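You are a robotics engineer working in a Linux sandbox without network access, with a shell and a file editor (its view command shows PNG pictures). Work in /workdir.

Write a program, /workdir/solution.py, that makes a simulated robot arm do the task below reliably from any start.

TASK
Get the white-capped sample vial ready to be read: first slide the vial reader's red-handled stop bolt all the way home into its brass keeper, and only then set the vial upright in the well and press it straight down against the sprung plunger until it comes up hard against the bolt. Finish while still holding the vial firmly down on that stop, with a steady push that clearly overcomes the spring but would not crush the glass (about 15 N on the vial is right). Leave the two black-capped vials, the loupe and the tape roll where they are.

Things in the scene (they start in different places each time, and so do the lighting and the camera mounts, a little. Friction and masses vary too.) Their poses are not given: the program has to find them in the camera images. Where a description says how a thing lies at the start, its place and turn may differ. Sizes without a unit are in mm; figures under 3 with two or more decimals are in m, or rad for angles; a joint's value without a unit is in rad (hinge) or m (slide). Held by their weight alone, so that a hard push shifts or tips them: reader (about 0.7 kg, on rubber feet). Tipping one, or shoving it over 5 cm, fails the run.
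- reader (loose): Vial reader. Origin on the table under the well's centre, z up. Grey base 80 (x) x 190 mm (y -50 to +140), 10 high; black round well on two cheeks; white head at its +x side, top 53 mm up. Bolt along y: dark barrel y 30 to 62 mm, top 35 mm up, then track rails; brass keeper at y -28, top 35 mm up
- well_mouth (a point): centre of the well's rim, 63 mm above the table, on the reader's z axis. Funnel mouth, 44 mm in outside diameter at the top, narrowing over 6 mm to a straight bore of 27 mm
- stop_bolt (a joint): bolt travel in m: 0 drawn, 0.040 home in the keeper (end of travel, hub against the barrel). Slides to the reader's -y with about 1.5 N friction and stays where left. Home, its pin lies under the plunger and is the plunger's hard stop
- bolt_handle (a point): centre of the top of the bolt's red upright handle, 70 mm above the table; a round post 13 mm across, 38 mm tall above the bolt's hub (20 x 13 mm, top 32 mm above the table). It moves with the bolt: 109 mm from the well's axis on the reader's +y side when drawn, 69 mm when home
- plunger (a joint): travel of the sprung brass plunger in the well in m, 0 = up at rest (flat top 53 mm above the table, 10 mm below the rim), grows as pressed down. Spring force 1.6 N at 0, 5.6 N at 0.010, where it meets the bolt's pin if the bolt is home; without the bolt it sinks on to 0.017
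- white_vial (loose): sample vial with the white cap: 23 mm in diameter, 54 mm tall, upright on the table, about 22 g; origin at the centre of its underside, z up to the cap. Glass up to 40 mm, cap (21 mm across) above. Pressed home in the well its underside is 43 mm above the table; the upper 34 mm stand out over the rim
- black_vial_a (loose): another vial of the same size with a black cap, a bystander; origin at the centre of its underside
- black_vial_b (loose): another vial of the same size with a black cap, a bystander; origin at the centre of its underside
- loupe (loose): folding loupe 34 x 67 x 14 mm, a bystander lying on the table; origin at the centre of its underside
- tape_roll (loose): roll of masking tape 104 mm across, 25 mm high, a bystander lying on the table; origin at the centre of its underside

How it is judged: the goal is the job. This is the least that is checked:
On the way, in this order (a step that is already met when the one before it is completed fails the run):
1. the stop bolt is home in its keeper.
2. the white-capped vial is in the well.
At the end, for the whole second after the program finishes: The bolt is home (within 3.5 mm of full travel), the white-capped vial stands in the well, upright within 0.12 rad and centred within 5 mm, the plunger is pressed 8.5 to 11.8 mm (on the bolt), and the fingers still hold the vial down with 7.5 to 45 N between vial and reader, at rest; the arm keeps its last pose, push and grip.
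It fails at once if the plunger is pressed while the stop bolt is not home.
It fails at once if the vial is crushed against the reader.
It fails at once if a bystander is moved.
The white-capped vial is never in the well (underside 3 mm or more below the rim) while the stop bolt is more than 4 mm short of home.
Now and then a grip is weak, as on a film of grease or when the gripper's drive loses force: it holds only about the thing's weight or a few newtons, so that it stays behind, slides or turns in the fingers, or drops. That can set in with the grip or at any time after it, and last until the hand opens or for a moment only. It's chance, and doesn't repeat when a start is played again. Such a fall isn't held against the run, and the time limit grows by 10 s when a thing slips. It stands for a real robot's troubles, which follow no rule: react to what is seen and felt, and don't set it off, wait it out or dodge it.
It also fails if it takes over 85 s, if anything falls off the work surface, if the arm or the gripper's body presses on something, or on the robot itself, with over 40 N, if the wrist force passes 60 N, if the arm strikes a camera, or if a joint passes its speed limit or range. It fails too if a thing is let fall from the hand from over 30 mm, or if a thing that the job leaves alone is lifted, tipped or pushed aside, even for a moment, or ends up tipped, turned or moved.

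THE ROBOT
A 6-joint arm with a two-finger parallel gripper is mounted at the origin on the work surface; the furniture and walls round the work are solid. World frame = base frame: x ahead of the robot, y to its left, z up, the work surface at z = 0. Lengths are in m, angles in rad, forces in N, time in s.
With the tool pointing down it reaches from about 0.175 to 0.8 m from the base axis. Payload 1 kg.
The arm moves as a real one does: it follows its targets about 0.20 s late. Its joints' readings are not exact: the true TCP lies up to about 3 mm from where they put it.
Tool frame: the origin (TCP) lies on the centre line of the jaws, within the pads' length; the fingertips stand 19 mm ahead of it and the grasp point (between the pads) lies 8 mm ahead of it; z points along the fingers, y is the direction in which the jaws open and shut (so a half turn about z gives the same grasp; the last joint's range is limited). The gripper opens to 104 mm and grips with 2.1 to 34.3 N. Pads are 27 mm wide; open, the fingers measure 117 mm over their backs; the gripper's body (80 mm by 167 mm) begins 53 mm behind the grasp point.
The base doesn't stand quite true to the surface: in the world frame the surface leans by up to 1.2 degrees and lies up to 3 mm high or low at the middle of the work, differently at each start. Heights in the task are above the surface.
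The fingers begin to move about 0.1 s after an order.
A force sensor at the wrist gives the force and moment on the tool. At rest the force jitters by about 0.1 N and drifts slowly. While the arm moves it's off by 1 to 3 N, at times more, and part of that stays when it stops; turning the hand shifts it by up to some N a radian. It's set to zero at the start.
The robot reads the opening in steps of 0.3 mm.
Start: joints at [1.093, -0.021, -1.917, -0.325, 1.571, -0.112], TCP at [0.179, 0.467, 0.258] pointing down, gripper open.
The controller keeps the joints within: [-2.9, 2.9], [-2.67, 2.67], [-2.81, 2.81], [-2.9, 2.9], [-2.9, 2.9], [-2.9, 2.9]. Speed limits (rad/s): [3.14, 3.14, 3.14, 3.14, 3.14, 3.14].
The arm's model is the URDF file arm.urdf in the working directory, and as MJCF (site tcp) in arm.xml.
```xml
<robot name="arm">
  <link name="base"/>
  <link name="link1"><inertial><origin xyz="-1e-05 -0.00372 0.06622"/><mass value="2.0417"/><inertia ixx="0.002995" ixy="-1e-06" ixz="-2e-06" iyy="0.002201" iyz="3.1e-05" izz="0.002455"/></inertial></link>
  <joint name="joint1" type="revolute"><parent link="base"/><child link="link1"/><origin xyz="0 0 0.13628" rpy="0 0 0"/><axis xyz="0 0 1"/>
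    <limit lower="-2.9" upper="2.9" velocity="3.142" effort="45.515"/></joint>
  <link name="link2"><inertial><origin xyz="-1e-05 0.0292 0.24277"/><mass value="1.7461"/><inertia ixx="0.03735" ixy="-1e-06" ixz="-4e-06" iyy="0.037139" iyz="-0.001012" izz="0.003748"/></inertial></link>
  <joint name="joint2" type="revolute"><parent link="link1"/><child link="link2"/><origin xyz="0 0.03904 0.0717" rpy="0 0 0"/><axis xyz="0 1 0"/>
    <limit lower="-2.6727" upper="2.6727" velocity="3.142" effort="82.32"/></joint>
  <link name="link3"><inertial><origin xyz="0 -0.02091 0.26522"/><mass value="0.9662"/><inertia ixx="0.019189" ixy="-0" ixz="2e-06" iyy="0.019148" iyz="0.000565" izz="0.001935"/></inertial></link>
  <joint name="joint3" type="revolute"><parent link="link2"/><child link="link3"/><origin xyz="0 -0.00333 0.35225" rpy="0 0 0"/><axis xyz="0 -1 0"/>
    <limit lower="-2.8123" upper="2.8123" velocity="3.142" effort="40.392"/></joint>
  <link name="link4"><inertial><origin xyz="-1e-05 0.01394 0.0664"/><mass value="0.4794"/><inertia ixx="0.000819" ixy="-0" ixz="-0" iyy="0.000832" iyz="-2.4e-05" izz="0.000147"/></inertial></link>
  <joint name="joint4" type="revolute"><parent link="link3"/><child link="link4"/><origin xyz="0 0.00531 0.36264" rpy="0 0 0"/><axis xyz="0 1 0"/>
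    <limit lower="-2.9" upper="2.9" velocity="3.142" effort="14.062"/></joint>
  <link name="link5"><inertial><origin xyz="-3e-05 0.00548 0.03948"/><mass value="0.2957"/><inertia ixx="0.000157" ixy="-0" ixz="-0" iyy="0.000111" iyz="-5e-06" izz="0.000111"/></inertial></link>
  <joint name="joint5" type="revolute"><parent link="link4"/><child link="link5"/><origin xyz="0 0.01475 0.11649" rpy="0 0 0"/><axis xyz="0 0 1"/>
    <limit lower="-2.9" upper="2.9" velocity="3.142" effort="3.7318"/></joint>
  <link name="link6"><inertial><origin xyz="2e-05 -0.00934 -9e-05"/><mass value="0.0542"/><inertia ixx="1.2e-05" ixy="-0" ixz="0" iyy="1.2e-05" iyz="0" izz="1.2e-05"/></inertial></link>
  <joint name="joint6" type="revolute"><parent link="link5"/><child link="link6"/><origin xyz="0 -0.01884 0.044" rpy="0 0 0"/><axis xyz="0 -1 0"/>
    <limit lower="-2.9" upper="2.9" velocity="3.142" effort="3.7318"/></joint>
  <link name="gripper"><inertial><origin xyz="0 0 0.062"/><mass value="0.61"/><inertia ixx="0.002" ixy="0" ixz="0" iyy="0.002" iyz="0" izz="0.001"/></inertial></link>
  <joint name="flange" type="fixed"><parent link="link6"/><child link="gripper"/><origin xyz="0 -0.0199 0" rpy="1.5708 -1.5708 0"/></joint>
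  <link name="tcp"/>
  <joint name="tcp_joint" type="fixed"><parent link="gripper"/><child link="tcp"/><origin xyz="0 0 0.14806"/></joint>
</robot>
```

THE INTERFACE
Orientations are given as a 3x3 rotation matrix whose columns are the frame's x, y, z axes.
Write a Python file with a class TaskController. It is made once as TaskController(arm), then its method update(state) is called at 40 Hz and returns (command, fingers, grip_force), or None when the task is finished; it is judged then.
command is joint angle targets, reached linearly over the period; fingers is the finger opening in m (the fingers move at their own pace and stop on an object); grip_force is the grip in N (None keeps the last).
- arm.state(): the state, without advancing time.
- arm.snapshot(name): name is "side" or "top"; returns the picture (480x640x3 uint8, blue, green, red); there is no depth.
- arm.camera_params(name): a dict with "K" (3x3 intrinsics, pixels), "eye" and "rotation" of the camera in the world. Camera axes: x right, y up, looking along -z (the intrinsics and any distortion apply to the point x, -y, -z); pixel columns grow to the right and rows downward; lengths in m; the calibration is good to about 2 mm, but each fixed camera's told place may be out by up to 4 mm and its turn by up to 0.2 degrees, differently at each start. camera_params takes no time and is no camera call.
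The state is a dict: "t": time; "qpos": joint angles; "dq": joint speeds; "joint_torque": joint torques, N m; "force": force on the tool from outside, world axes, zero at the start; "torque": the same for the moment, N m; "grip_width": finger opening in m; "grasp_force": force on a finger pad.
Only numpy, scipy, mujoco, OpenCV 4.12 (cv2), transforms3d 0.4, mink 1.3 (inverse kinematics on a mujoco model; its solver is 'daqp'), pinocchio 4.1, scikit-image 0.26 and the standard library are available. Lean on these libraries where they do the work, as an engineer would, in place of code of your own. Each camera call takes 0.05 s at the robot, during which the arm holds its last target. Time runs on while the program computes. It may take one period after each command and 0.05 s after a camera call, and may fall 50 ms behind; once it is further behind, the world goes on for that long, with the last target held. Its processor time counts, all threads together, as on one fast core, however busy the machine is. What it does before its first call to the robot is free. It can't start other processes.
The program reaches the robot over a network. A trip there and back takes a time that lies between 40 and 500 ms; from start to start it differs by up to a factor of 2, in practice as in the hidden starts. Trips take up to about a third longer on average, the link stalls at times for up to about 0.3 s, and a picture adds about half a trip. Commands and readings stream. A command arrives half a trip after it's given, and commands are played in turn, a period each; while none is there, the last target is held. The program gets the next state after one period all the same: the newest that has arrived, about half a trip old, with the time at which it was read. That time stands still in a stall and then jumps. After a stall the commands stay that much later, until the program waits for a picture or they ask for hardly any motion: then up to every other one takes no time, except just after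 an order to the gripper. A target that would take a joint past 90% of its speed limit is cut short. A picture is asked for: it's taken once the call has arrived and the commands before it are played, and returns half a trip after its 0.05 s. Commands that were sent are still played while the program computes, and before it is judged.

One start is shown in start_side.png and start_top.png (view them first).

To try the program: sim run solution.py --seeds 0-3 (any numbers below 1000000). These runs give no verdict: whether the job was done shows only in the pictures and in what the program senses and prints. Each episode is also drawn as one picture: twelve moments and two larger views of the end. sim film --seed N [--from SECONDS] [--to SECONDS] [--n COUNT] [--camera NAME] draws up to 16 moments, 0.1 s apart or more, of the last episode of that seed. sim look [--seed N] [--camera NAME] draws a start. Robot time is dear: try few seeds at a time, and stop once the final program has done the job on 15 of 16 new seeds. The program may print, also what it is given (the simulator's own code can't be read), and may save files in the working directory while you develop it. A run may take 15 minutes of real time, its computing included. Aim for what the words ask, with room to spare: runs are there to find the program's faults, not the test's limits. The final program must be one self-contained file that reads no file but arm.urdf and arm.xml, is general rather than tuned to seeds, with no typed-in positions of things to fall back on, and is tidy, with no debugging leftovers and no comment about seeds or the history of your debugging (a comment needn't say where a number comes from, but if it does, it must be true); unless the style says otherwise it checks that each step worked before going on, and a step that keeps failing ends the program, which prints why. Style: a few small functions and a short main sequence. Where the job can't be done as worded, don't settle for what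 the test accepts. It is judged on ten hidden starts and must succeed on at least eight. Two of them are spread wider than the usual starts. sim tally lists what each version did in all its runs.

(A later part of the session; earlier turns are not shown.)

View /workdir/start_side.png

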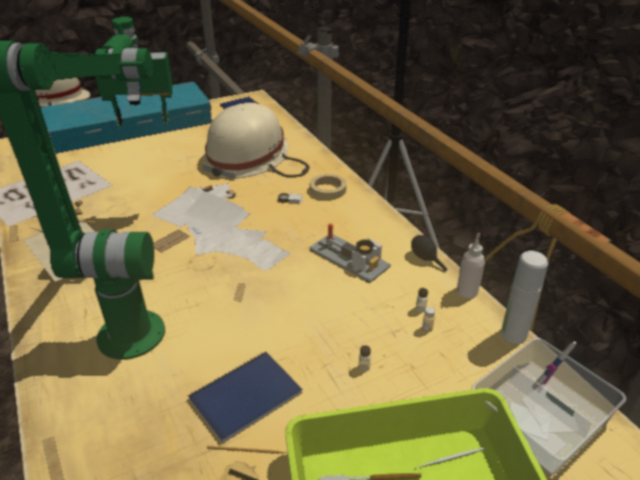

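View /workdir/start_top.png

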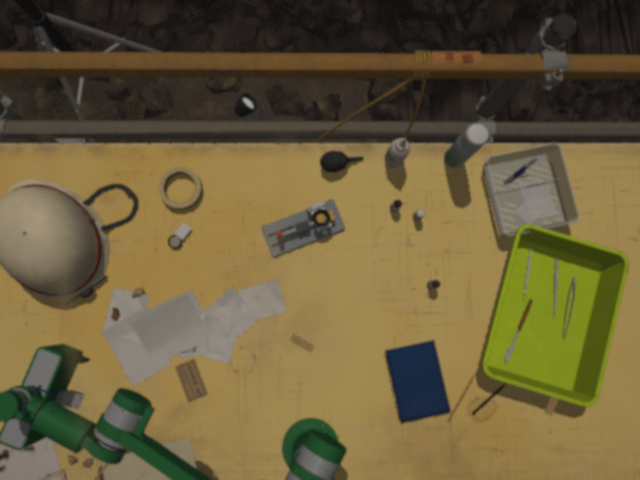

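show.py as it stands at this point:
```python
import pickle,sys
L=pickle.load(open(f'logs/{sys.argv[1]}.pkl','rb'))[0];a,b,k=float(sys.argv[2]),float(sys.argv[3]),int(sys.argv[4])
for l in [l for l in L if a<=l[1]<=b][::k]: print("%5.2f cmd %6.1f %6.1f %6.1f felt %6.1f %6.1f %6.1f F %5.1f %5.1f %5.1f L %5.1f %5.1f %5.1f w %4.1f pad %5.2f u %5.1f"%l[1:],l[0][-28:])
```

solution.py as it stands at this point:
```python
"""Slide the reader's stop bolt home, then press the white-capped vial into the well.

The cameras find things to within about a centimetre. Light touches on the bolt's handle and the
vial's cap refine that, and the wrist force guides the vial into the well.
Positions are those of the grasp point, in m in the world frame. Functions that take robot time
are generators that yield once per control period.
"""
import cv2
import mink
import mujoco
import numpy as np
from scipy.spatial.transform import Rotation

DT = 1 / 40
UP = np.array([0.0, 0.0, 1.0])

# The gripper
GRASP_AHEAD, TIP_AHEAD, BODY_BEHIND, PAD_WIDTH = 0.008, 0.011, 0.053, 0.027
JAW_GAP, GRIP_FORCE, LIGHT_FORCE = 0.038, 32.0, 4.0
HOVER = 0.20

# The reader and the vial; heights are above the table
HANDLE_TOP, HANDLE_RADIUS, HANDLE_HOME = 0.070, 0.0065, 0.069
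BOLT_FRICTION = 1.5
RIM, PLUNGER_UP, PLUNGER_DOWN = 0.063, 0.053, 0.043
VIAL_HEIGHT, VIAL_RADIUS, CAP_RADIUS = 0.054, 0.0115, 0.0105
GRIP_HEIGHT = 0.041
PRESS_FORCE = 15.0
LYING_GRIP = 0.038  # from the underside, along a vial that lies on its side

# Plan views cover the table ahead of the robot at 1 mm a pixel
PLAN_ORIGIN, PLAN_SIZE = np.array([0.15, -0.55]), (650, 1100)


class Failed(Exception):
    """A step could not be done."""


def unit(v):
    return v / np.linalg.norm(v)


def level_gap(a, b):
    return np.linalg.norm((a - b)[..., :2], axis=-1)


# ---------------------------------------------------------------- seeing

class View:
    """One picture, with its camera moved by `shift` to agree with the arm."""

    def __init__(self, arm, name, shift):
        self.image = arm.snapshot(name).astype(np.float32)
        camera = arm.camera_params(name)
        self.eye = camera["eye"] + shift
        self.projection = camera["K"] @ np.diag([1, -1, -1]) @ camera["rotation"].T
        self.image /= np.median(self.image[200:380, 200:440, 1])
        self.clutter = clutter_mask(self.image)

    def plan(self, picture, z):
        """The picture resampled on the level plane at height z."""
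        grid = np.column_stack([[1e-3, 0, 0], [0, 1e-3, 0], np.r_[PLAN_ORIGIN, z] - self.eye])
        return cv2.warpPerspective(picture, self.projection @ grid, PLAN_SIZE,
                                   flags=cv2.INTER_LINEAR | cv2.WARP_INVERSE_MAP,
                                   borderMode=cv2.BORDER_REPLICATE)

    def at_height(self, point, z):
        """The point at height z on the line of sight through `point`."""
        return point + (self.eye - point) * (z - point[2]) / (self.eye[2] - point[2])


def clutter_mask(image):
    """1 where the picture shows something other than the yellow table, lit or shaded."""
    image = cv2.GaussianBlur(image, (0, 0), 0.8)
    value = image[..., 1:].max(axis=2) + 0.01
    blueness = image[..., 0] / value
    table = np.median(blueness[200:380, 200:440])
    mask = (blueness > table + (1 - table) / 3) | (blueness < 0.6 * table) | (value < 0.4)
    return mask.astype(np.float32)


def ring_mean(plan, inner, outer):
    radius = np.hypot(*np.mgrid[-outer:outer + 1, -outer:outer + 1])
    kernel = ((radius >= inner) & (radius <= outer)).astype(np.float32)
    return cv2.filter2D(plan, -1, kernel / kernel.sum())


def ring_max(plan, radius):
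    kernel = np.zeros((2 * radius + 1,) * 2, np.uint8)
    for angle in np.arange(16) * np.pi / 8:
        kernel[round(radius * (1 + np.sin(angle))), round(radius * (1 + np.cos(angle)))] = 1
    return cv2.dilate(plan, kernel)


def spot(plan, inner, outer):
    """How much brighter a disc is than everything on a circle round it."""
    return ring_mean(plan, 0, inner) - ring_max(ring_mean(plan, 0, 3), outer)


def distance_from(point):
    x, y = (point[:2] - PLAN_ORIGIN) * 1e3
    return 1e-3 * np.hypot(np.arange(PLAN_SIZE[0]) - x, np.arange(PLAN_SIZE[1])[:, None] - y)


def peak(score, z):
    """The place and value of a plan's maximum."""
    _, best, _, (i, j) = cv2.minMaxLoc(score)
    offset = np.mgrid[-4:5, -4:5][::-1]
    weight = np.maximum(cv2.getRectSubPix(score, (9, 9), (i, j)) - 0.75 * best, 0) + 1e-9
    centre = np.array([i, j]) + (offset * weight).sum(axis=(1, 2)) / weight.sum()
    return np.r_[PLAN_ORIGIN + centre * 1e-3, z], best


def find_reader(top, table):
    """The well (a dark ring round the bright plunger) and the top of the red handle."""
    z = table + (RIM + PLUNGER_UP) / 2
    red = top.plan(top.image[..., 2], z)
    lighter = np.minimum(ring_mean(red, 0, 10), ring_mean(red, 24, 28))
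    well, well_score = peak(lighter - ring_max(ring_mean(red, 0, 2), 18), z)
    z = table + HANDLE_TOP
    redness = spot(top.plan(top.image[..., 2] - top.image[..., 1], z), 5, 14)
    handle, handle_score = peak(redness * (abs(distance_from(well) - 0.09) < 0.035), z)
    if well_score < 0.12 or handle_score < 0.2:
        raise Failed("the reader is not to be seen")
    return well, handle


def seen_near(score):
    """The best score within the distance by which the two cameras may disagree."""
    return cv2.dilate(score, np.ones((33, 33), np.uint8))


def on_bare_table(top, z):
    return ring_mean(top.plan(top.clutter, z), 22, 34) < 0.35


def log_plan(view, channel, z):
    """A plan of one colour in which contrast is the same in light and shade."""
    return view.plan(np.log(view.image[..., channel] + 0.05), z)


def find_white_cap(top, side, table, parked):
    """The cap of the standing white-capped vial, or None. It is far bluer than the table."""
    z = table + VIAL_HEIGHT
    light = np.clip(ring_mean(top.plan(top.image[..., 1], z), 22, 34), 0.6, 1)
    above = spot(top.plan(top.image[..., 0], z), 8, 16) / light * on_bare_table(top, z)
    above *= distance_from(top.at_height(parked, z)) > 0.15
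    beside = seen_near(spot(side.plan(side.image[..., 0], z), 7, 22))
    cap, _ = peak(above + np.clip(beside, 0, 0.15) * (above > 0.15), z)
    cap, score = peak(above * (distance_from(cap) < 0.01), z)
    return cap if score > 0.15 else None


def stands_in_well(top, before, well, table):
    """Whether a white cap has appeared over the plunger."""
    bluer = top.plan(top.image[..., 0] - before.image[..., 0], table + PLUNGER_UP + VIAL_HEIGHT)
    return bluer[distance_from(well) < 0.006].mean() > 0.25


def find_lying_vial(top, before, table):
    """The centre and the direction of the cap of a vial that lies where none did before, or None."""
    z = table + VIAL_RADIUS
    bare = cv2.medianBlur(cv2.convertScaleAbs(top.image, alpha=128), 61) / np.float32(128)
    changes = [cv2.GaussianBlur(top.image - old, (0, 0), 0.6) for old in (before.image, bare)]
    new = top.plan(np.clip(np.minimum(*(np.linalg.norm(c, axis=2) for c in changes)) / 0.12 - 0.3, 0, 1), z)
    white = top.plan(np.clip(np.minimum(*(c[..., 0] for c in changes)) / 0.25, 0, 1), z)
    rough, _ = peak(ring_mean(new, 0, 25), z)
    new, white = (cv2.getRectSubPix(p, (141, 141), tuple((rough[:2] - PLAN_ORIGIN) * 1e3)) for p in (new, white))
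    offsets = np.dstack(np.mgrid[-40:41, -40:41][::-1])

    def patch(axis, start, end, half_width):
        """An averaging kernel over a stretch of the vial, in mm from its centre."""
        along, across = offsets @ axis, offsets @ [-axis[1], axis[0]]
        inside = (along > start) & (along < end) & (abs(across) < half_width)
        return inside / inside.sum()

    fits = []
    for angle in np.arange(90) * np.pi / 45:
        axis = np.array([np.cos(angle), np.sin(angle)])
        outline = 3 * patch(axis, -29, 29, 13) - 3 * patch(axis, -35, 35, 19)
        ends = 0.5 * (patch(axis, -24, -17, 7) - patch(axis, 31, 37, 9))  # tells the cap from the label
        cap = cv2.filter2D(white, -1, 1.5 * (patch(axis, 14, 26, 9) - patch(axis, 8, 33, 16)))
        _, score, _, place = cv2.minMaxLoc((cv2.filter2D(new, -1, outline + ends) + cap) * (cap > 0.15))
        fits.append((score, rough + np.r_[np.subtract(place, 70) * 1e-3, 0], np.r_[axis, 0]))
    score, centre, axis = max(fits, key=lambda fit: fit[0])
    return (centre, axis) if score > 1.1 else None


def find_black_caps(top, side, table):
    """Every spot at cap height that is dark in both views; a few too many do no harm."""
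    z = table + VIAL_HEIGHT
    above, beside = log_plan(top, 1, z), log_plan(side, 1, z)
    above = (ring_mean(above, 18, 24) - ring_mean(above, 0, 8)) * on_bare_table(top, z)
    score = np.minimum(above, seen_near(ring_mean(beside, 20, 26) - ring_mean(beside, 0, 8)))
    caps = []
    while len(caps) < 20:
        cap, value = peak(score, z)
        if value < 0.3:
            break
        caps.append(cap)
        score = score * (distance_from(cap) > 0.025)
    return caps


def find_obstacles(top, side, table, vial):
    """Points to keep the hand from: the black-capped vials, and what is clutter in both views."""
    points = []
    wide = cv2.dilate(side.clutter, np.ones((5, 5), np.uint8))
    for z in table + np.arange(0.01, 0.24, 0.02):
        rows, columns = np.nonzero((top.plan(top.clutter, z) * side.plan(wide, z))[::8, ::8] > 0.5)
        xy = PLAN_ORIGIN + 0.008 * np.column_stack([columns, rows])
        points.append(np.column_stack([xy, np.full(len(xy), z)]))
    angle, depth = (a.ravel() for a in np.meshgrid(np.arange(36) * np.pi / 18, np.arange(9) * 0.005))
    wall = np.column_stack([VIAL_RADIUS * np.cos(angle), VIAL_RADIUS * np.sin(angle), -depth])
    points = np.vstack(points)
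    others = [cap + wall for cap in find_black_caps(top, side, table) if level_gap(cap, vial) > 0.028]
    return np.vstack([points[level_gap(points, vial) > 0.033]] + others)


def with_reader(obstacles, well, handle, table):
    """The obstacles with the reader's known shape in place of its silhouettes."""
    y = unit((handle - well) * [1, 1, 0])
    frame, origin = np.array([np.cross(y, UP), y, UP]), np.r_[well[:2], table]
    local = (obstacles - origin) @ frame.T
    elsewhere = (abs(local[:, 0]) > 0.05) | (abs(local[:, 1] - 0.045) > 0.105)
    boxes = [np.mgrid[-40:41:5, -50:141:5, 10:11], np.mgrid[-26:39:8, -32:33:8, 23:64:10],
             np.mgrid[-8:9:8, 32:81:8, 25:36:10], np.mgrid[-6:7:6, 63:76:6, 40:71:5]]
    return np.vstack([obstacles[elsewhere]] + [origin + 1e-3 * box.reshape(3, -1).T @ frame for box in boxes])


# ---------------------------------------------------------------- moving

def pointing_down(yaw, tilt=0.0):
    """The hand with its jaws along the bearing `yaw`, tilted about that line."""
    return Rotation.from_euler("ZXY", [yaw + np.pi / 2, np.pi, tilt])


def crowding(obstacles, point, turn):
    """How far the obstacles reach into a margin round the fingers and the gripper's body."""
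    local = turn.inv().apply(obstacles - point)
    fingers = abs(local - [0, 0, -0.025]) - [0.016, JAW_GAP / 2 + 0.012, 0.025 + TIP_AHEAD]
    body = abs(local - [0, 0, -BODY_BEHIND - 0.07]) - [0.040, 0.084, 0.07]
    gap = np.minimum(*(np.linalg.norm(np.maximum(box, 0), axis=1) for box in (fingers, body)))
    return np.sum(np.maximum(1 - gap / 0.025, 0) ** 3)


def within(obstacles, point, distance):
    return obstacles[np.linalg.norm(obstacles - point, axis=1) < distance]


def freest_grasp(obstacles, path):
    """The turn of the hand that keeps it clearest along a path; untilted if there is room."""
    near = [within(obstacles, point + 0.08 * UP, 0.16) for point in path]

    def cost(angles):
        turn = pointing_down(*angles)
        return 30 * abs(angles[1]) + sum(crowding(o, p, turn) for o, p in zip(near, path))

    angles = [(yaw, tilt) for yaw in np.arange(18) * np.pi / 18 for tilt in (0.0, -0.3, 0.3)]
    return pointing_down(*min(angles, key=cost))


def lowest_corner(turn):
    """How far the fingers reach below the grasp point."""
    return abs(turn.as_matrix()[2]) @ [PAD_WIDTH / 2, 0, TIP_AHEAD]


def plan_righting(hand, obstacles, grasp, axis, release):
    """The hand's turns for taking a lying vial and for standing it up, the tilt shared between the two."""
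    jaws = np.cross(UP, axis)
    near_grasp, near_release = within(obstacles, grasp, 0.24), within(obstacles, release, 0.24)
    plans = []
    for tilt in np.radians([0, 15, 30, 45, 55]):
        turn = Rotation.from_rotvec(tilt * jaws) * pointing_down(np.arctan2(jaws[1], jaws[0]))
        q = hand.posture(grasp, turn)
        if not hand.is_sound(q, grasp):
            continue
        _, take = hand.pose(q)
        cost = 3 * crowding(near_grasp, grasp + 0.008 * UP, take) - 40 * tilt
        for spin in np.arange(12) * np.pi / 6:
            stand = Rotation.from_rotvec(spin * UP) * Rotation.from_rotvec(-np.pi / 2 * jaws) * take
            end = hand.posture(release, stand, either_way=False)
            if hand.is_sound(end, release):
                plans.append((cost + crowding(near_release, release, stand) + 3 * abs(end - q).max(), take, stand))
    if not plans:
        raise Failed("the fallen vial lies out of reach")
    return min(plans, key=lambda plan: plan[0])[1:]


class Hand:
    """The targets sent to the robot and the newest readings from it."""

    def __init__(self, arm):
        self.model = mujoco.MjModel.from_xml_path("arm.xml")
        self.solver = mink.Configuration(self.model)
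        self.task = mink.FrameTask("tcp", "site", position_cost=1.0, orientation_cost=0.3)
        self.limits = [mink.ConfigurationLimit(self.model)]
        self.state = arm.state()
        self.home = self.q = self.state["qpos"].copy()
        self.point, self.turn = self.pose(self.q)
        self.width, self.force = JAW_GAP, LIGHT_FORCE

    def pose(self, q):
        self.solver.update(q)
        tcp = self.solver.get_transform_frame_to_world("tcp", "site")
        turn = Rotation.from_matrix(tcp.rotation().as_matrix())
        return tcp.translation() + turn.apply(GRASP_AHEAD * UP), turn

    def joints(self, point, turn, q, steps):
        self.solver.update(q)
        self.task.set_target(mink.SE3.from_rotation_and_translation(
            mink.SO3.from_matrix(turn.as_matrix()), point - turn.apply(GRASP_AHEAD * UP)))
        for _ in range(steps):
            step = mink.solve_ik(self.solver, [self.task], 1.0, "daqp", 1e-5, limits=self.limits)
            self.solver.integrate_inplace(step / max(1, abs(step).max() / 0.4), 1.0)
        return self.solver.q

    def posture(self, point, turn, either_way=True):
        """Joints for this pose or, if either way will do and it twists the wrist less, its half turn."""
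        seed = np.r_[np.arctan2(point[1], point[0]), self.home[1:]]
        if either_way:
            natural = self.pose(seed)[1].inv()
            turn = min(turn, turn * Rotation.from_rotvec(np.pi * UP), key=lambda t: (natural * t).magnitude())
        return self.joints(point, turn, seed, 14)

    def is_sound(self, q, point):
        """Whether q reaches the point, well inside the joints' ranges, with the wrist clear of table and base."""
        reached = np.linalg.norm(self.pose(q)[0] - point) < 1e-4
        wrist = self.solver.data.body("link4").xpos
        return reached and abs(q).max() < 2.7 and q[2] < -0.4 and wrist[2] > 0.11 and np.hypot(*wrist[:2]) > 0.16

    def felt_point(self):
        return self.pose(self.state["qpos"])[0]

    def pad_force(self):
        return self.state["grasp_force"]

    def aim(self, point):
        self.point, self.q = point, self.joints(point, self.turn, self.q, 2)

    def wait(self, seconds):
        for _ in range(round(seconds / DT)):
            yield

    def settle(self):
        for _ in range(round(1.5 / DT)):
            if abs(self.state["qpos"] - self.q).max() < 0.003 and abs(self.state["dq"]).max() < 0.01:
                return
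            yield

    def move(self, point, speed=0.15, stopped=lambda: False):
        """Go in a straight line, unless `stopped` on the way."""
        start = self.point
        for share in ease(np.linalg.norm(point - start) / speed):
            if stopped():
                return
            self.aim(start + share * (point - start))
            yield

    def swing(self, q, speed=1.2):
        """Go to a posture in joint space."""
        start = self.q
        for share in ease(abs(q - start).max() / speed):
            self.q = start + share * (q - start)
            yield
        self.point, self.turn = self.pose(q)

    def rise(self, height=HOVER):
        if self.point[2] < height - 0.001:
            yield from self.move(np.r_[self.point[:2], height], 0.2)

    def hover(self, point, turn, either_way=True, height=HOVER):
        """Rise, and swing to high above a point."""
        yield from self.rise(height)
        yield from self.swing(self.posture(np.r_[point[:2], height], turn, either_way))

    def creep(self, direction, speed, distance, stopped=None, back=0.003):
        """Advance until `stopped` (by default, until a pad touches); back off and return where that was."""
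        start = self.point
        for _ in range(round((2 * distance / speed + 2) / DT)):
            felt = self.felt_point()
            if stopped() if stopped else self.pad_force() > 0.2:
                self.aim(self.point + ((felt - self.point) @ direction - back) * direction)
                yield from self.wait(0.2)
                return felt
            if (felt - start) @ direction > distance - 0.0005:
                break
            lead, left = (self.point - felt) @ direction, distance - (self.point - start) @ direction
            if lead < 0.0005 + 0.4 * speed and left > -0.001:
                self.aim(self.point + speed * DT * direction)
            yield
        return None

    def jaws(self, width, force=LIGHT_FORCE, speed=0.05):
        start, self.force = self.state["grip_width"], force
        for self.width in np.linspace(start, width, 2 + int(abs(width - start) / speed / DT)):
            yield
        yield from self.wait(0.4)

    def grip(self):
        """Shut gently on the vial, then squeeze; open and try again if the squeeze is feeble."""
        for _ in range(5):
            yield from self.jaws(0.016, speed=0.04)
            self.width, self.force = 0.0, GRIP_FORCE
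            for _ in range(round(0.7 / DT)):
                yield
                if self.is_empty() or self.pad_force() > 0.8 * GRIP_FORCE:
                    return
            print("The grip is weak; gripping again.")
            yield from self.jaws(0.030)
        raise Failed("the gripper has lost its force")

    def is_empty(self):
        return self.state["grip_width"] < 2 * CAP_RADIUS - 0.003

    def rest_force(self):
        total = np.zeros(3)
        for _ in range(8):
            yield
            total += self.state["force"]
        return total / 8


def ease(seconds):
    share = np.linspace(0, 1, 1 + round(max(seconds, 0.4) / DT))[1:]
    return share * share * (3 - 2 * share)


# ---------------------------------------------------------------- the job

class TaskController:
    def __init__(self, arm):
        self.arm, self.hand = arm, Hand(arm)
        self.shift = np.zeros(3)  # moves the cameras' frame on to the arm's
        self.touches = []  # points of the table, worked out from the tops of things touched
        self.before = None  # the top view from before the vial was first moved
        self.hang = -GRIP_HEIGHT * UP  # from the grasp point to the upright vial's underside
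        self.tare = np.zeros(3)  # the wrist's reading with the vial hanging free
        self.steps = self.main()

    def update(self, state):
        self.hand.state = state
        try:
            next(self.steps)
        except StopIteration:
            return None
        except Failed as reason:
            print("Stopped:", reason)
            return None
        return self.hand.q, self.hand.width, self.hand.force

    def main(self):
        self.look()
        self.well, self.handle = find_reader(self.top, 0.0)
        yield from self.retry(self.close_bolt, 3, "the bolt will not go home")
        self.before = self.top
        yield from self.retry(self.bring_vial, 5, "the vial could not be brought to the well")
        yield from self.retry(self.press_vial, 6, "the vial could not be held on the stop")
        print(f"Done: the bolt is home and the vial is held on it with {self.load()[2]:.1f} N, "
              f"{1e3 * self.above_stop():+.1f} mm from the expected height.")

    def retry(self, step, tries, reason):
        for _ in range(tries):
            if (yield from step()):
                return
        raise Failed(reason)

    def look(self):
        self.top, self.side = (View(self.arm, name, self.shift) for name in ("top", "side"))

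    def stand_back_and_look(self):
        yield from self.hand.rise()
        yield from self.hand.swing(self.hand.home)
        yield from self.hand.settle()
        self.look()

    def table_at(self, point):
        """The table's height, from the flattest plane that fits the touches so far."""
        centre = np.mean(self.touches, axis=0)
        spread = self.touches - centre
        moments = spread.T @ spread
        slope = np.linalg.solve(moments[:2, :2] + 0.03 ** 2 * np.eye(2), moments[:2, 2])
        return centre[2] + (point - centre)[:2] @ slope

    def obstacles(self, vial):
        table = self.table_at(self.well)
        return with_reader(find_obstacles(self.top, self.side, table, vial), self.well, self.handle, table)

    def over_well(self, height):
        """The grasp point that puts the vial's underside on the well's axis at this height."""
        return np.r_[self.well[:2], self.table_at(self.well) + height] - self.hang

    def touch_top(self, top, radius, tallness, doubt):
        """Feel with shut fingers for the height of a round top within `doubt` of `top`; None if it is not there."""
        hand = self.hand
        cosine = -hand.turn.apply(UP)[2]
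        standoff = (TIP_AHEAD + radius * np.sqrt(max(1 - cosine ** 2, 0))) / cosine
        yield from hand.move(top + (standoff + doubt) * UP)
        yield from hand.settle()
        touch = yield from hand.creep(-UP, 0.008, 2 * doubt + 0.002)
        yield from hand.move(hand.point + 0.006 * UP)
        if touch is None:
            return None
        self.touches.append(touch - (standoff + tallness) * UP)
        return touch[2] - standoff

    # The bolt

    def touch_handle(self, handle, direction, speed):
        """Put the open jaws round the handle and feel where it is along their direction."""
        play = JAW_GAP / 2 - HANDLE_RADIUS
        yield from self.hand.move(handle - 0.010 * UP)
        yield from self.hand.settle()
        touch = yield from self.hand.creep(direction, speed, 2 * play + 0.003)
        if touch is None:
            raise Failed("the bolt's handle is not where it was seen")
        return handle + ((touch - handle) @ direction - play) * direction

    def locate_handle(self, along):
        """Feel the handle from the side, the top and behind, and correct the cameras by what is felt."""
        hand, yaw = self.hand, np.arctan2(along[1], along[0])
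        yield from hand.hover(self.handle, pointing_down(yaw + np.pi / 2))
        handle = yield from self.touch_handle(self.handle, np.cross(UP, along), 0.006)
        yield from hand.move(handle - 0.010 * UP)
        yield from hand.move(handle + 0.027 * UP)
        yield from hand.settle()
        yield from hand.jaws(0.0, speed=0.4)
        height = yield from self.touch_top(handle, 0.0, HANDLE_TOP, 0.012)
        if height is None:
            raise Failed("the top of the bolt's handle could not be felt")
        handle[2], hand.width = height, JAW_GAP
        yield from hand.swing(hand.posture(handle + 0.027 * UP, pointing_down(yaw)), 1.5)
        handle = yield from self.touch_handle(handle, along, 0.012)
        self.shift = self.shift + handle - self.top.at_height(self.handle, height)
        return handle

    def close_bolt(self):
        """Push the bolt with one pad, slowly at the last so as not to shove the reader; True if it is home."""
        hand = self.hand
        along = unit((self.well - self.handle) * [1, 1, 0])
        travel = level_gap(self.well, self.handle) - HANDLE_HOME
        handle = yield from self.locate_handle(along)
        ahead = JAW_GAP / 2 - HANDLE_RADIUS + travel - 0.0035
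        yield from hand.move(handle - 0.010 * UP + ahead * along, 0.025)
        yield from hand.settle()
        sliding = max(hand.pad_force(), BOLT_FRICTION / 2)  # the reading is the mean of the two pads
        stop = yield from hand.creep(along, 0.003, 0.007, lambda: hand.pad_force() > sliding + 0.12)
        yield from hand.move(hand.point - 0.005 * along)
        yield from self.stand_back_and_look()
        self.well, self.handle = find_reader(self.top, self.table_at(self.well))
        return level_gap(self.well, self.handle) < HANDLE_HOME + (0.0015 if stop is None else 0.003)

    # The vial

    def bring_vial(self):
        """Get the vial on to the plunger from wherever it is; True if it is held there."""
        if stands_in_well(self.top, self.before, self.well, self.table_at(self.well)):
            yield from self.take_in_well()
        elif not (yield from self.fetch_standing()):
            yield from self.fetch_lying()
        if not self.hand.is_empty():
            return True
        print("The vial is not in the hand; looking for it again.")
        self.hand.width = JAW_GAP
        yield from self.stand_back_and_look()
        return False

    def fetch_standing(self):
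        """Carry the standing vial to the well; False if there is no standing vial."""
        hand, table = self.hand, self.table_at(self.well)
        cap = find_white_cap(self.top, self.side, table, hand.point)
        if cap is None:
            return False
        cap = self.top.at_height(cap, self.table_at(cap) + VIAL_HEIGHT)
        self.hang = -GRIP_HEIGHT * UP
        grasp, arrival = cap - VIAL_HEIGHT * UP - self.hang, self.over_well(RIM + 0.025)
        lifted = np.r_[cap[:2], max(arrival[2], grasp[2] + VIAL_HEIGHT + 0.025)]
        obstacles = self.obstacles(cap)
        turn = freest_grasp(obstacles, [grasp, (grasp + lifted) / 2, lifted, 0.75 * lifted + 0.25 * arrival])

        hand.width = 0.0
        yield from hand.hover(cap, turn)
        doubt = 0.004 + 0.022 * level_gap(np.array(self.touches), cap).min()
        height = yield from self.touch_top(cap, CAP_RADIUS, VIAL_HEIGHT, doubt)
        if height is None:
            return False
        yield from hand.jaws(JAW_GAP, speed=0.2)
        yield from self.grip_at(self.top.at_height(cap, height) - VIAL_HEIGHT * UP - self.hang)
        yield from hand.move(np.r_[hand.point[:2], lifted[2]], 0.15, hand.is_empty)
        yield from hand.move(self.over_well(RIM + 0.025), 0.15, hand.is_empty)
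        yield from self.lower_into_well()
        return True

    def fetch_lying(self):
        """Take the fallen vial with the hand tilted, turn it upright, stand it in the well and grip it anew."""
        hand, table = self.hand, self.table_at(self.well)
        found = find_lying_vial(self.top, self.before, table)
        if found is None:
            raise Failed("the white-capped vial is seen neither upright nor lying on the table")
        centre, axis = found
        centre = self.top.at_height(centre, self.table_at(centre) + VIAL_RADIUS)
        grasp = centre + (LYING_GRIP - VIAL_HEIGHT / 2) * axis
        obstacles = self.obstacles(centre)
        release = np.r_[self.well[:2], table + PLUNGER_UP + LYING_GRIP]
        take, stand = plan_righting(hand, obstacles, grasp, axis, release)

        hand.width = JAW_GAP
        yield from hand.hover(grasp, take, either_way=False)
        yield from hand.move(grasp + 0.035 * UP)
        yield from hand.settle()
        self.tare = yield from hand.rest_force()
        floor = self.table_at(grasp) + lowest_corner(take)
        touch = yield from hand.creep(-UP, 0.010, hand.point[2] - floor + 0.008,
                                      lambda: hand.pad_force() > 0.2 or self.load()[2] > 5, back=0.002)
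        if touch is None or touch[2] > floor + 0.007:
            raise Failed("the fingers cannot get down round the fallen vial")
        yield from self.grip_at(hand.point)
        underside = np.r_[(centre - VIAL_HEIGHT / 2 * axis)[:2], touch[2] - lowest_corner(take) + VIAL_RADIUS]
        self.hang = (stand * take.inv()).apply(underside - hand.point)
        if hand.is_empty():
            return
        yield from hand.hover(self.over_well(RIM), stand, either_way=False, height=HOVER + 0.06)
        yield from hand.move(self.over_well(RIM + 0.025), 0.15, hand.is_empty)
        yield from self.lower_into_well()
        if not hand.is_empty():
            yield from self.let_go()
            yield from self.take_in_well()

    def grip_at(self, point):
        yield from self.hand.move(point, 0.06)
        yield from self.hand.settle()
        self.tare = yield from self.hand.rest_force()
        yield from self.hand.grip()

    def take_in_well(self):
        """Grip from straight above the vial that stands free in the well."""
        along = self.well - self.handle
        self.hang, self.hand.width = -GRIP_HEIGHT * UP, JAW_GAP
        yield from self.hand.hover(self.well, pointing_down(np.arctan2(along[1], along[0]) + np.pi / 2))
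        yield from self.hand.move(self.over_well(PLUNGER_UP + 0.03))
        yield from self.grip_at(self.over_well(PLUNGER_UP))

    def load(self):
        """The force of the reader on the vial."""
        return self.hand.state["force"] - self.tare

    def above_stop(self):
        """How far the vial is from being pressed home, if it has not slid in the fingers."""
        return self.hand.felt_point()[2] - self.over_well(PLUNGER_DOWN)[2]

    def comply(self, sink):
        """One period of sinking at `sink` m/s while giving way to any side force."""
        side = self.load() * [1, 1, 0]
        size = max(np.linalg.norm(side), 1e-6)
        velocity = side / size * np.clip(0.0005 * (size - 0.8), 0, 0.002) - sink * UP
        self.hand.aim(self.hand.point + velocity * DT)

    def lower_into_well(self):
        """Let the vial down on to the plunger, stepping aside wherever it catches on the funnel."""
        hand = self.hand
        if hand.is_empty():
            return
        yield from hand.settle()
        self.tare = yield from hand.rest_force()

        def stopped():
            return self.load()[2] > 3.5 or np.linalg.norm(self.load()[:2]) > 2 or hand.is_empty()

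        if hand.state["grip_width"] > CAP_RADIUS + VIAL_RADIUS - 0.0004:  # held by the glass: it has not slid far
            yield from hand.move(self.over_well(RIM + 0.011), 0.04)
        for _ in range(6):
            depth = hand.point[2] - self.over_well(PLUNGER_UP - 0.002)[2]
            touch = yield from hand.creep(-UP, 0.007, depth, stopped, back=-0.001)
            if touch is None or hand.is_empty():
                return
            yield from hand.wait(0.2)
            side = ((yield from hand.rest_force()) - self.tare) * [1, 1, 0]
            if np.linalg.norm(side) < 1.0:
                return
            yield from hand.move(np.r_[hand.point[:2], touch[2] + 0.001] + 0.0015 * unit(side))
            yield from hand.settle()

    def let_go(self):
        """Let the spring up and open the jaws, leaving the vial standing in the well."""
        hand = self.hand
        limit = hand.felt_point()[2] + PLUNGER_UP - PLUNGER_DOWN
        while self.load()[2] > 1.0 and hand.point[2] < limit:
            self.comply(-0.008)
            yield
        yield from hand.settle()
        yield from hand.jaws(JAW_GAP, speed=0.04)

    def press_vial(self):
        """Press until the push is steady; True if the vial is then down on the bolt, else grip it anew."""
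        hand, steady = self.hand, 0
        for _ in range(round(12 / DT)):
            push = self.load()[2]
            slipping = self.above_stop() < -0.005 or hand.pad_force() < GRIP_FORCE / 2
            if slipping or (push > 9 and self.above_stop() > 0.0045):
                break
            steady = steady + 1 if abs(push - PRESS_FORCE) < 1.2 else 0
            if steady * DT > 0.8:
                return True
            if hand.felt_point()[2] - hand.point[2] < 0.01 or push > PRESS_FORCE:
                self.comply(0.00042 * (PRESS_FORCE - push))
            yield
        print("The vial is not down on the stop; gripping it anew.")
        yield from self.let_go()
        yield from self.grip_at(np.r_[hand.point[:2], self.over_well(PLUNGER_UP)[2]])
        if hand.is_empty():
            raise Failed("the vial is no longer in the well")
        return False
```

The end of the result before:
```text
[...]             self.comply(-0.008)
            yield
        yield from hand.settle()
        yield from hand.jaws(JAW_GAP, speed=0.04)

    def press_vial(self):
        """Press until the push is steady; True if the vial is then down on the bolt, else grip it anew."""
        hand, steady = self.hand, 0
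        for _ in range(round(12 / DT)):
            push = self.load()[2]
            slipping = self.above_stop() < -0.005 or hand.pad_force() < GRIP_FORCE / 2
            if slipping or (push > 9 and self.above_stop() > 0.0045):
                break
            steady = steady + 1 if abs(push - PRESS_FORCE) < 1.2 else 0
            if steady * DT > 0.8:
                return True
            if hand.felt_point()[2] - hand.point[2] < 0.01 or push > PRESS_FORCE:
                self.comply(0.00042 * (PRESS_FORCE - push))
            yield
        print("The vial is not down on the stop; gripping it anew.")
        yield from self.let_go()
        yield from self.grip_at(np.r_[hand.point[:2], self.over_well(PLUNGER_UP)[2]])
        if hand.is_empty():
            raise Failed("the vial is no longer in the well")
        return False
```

```bash
cd /workdir; python show.py 52945 41 48 12
```

View /workdir/pics/film_45_21.png

```text
41.01 cmd  508.3  -49.4   95.7 felt  508.3  -49.4   95.7 F   0.9  -1.8   1.2 L   0.0  -0.1   0.2 w 23.0 pad  4.00 u  53.0 ss_vial/grip_at/grip_at/grip
41.31 cmd  508.3  -49.4   94.0 felt  508.5  -49.5   95.7 F   0.8  -1.8   1.9 L  -0.1  -0.1   0.9 w 22.3 pad 31.99 u  53.0 press_vial
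41.60 cmd  508.3  -49.4   92.3 felt  508.6  -49.5   94.4 F   0.8  -1.9   2.3 L  -0.1  -0.2   1.3 w 22.3 pad 31.99 u  51.6 press_vial
41.91 cmd  508.3  -49.4   90.6 felt  508.6  -49.5   92.6 F   0.7  -2.0   3.0 L  -0.1  -0.4   2.0 w 22.3 pad 32.00 u  49.8 press_vial
42.21 cmd  508.3  -49.4   89.0 felt  508.6  -49.5   90.9 F   0.5  -1.9   4.0 L  -0.4  -0.3   3.0 w 22.3 pad 32.00 u  48.1 press_vial
42.51 cmd  508.3  -49.4   87.6 felt  508.6  -49.5   89.3 F   0.7  -1.8   4.5 L  -0.1  -0.1   3.5 w 22.3 pad 32.00 u  46.6 press_vial
42.81 cmd  508.3  -49.4   86.2 felt  508.5  -49.5   87.8 F   0.6  -2.0   5.2 L  -0.2  -0.3   4.2 w 22.3 pad 32.00 u  45.1 press_vial
43.11 cmd  508.3  -49.4   84.8 felt  508.5  -49.5   86.4 F   0.5  -2.0   5.5 L  -0.3  -0.3   4.5 w 22.3 pad 32.00 u  43.7 press_vial
43.41 cmd  508.3  -49.4   83.6 felt  508.8  -49.5   85.5 F  -0.2  -1.9   7.4 L  -1.1  -0.3   6.4 w 22.3 pad 32.01 u  42.7 press_vial
43.71 cmd  508.2  -49.4   82.7 felt  509.3  -49.5   85.3 F  -0.5  -1.6   9.4 L  -1.4   0.1   8.4 w 22.3 pad 32.01 u  42.5 press_vial
44.01 cmd  508.1  -49.4   81.9 felt  509.7  -49.5   85.1 F  -0.6  -1.6  10.6 L  -1.4   0.1   9.6 w 22.3 pad 32.01 u  42.4 press_vial
44.31 cmd  508.0  -49.4   81.3 felt  510.2  -49.5   85.1 F  -0.6  -1.7  10.6 L  -1.5  -0.1   9.6 w 22.3 pad 32.01 u  42.4 press_vial
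44.61 cmd  507.9  -49.4   80.7 felt  510.5  -49.5   85.0 F  -0.8  -1.6  11.8 L  -1.6   0.0  10.8 w 22.3 pad 32.02 u  42.3 press_vial
44.91 cmd  507.8  -49.4   80.2 felt  510.7  -49.5   85.0 F  -0.9  -1.7  12.6 L  -1.8  -0.0  11.6 w 22.3 pad 32.02 u  42.2 press_vial
45.21 cmd  507.6  -49.5   79.8 felt  510.9  -49.5   84.9 F  -1.0  -2.0  13.1 L  -1.8  -0.3  12.1 w 22.3 pad 32.02 u  42.2 press_vial
45.50 cmd  507.4  -49.5   79.5 felt  511.1  -49.5   84.9 F  -0.9  -1.9  13.4 L  -1.7  -0.2  12.3 w 22.3 pad 32.02 u  42.2 press_vial
45.81 cmd  507.2  -49.5   79.2 felt  511.1  -49.5   84.8 F  -1.4  -1.8  13.9 L  -2.3  -0.2  12.9 w 22.3 pad 32.02 u  42.1 press_vial
46.11 cmd  507.0  -49.5   78.9 felt  511.1  -49.5   84.8 F  -1.4  -1.8  14.4 L  -2.2  -0.1  13.4 w 22.3 pad 32.02 u  42.1 press_vial
46.41 cmd  506.8  -49.5   78.7 felt  511.1  -49.5   84.8 F  -1.1  -1.8  14.4 L  -2.0  -0.1  13.4 w 22.3 pad 32.02 u  42.0 press_vial
46.71 cmd  506.6  -49.5   78.5 felt  511.0  -49.5   84.8 F  -1.0  -1.8  14.6 L  -1.9  -0.1  13.6 w 22.3 pad 32.02 u  42.0 press_vial
47.01 cmd  506.5  -49.5   78.4 felt  511.0  -49.5   84.7 F  -0.9  -1.8  14.7 L  -1.8  -0.1  13.7 w 22.3 pad 32.02 u  42.0 press_vial
47.31 cmd  506.4  -49.5   78.2 felt  511.0  -49.5   84.7 F  -0.8  -1.8  15.0 L  -1.7  -0.1  14.0 w 22.3 pad 32.02 u  42.0 press_vial
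47.61 cmd  506.2  -49.5   78.1 felt  511.0  -49.5   84.7 F  -0.6  -1.7  15.0 L  -1.5  -0.1  14.0 w 22.3 pad 32.02 u  42.0 press_vial
47.91 cmd  506.1  -49.5   78.0 felt  510.9  -49.5   84.7 F  -0.6  -1.7  15.2 L  -1.4  -0.1  14.2 w 22.3 pad 32.02 u  42.0 press_vial
```

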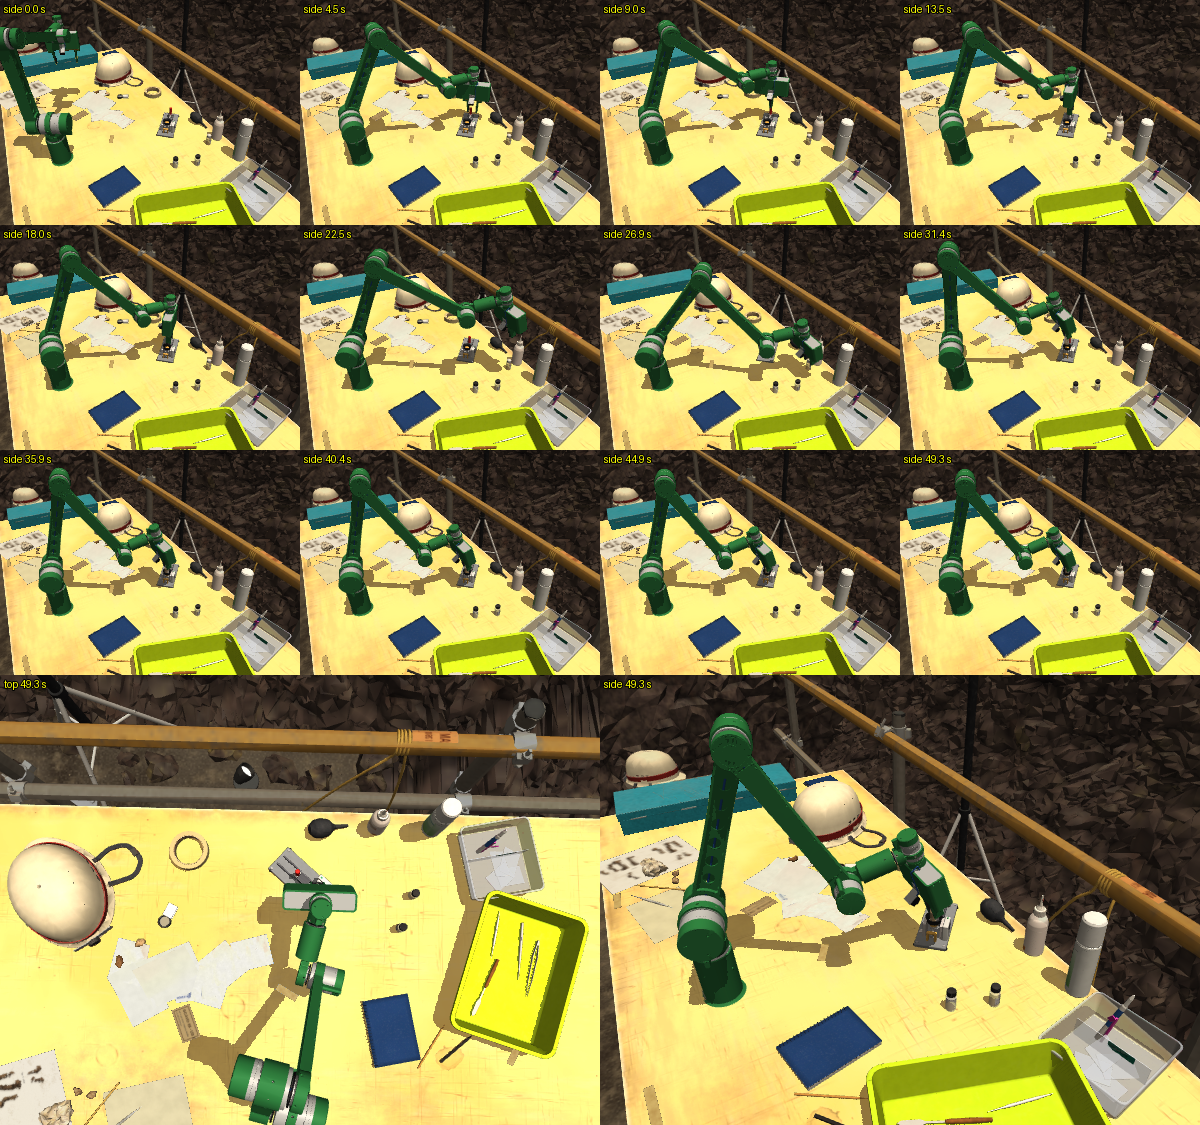

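```bash
cd /workdir; python - <<'E'
s=open('solution.py').read()
a=s.index('    def comply');b=s.index('    def lower_into_well')
s=s[:a]+'''    def press_step(self, seat):
        """One period's move towards the right push, keeping over `seat` as the arm flexes and easing side force."""
        hand, load = self.hand, self.load()
        size = max(np.linalg.norm(load[:2]), 1e-6)
        sideways = load[:2] / size * np.clip(0.0003 * (size - 0.8), 0, 0.002) + 1.2 * (seat - hand.felt_point())[:2]
        hand.aim(hand.point + DT * np.r_[sideways, 0.00042 * (load[2] - PRESS_FORCE)])

'''+s[b:]
a=s.index('    def let_go');b=s.index('    def press_vial')
s=s[:a]+'''    def let_go(self, seat):
        """Ease off over `seat`, let the spring up and open the jaws, leaving the vial standing in the well."""
        hand = self.hand
        yield from hand.move(np.r_[seat[:2], hand.felt_point()[2]], 0.02)
        yield from hand.creep(UP, 0.008, PLUNGER_UP - PLUNGER_DOWN, lambda: self.load()[2] < 1.0, back=0.0)
        yield from hand.settle()
        yield from hand.jaws(JAW_GAP, speed=0.04)

'''+s[b:]
s=s.replace("hand, steady = self.hand, 0","hand, seat, steady = self.hand, self.hand.point, 0").replace("self.comply(0.00042 * (PRESS_FORCE - push))","self.press_step(seat)").replace('''        yield from self.let_go()
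        yield from self.grip_at(np.r_[hand.point[:2],''','''        yield from self.let_go(seat)
        yield from self.grip_at(np.r_[seat[:2],''').replace("self.let_go()","self.let_go(hand.point)")
s=s.replace('''        for self.width in np.linspace(start, width, 2 + int(abs(width - start) / speed / DT)):
''','''        for step in np.linspace(start, width, 2 + int(abs(width - start) / speed / DT)):
            self.width = step
''')
s=s.replace("        self.before = None  #","        self.top = self.side = self.well = self.handle = None  # the newest views, and the reader in them\n        self.before = None  #")
open('solution.py','w').write(s)
E
cat solution.py logtail.py fb.py > devb.py; sim run devb.py --seeds 22
```

```text
seed 22: ran (49.38 s, 0.69 s of it while the program computed)
  peaks (forces smoothed over 0.04 s; joint_speed as a share of its limit): {'wrist_N': 14.97, 'joint_speed': 0.67}
  printed:
      0.0 close_bolt p [177.2 466.6 248. ] load [0. 0. 0.] w 103.9 pad 0.0 under 0.0 well [ 551.2 -144. ] gap 105.2
     18.3 close_bolt/stand_back_and_look p [537.8 -85.   60.1] load [-0.4  1.7 -0. ] w 38.0 pad 0.0 under 18.6 well [ 551.2 -144. ] gap 105.2
     20.7 bring_vial p [177.7 466.6 248.1] load [ 0.1  0.  -0. ] w 38.0 pad 0.0 under 206.7 well [ 555.2 -142.4] gap 70.0
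     27.3 bring_vial/grip_at p [ 472.7 -342.8   75.8] load [ 1.8  2.8 -0.2] w 38.0 pad 0.0 under 33.9 well [ 555.2 -142.4] gap 70.0
     29.6 bring_vial p [ 472.6 -342.5   42.9] load [ 0.  -0.  -0.3] w 22.3 pad 32.0 under 1.0 well [ 555.2 -142.4] gap 70.0
     31.7 bring_vial/lower_into_well p [ 546.9 -160.6  130.3] load [-0.3  0.  -0.7] w 22.3 pad 32.0 under 88.4 well [ 555.2 -142.4] gap 70.0
     36.5 press_vial p [ 555.6 -142.5   93.3] load [-0.   0.4  2.2] w 22.3 pad 32.0 under 51.3 well [ 555.2 -142.4] gap 70.0
    INJECT weak press
    The vial is not down on the stop; gripping it anew.
     36.6 press_vial/let_go p [ 555.6 -142.5   92.8] load [-0.   0.2  2.4] w 23.0 pad 2.2 under 50.8 well [ 555.2 -142.4] gap 70.0
     39.0 press_vial/grip_at p [ 555.3 -142.3   94.5] load [-0.1  0.3  0.6] w 38.0 pad 0.0 under 52.6 well [ 555.2 -142.4] gap 70.0
     40.8 press_vial p [ 555.1 -142.3   94.8] load [ 0.2 -0.1 -0.4] w 22.3 pad 32.3 under 52.9 well [ 555.2 -142.4] gap 70.0
    Done: the bolt is home and the vial is held on it with 14.0 N, -1.5 mm from the expected height.
     48.0  p [ 555.5 -142.6   83.4] load [ 0.4  0.  14. ] w 22.3 pad 32.0 under 41.5 well [ 555.2 -142.4] gap 70.0
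    log 41175 shift [3.8 1.9 0. ] table 0.9 tilt 0.00
seed 22 drawn, picture: /workdir/pics/film_46_22.png
1 run
```

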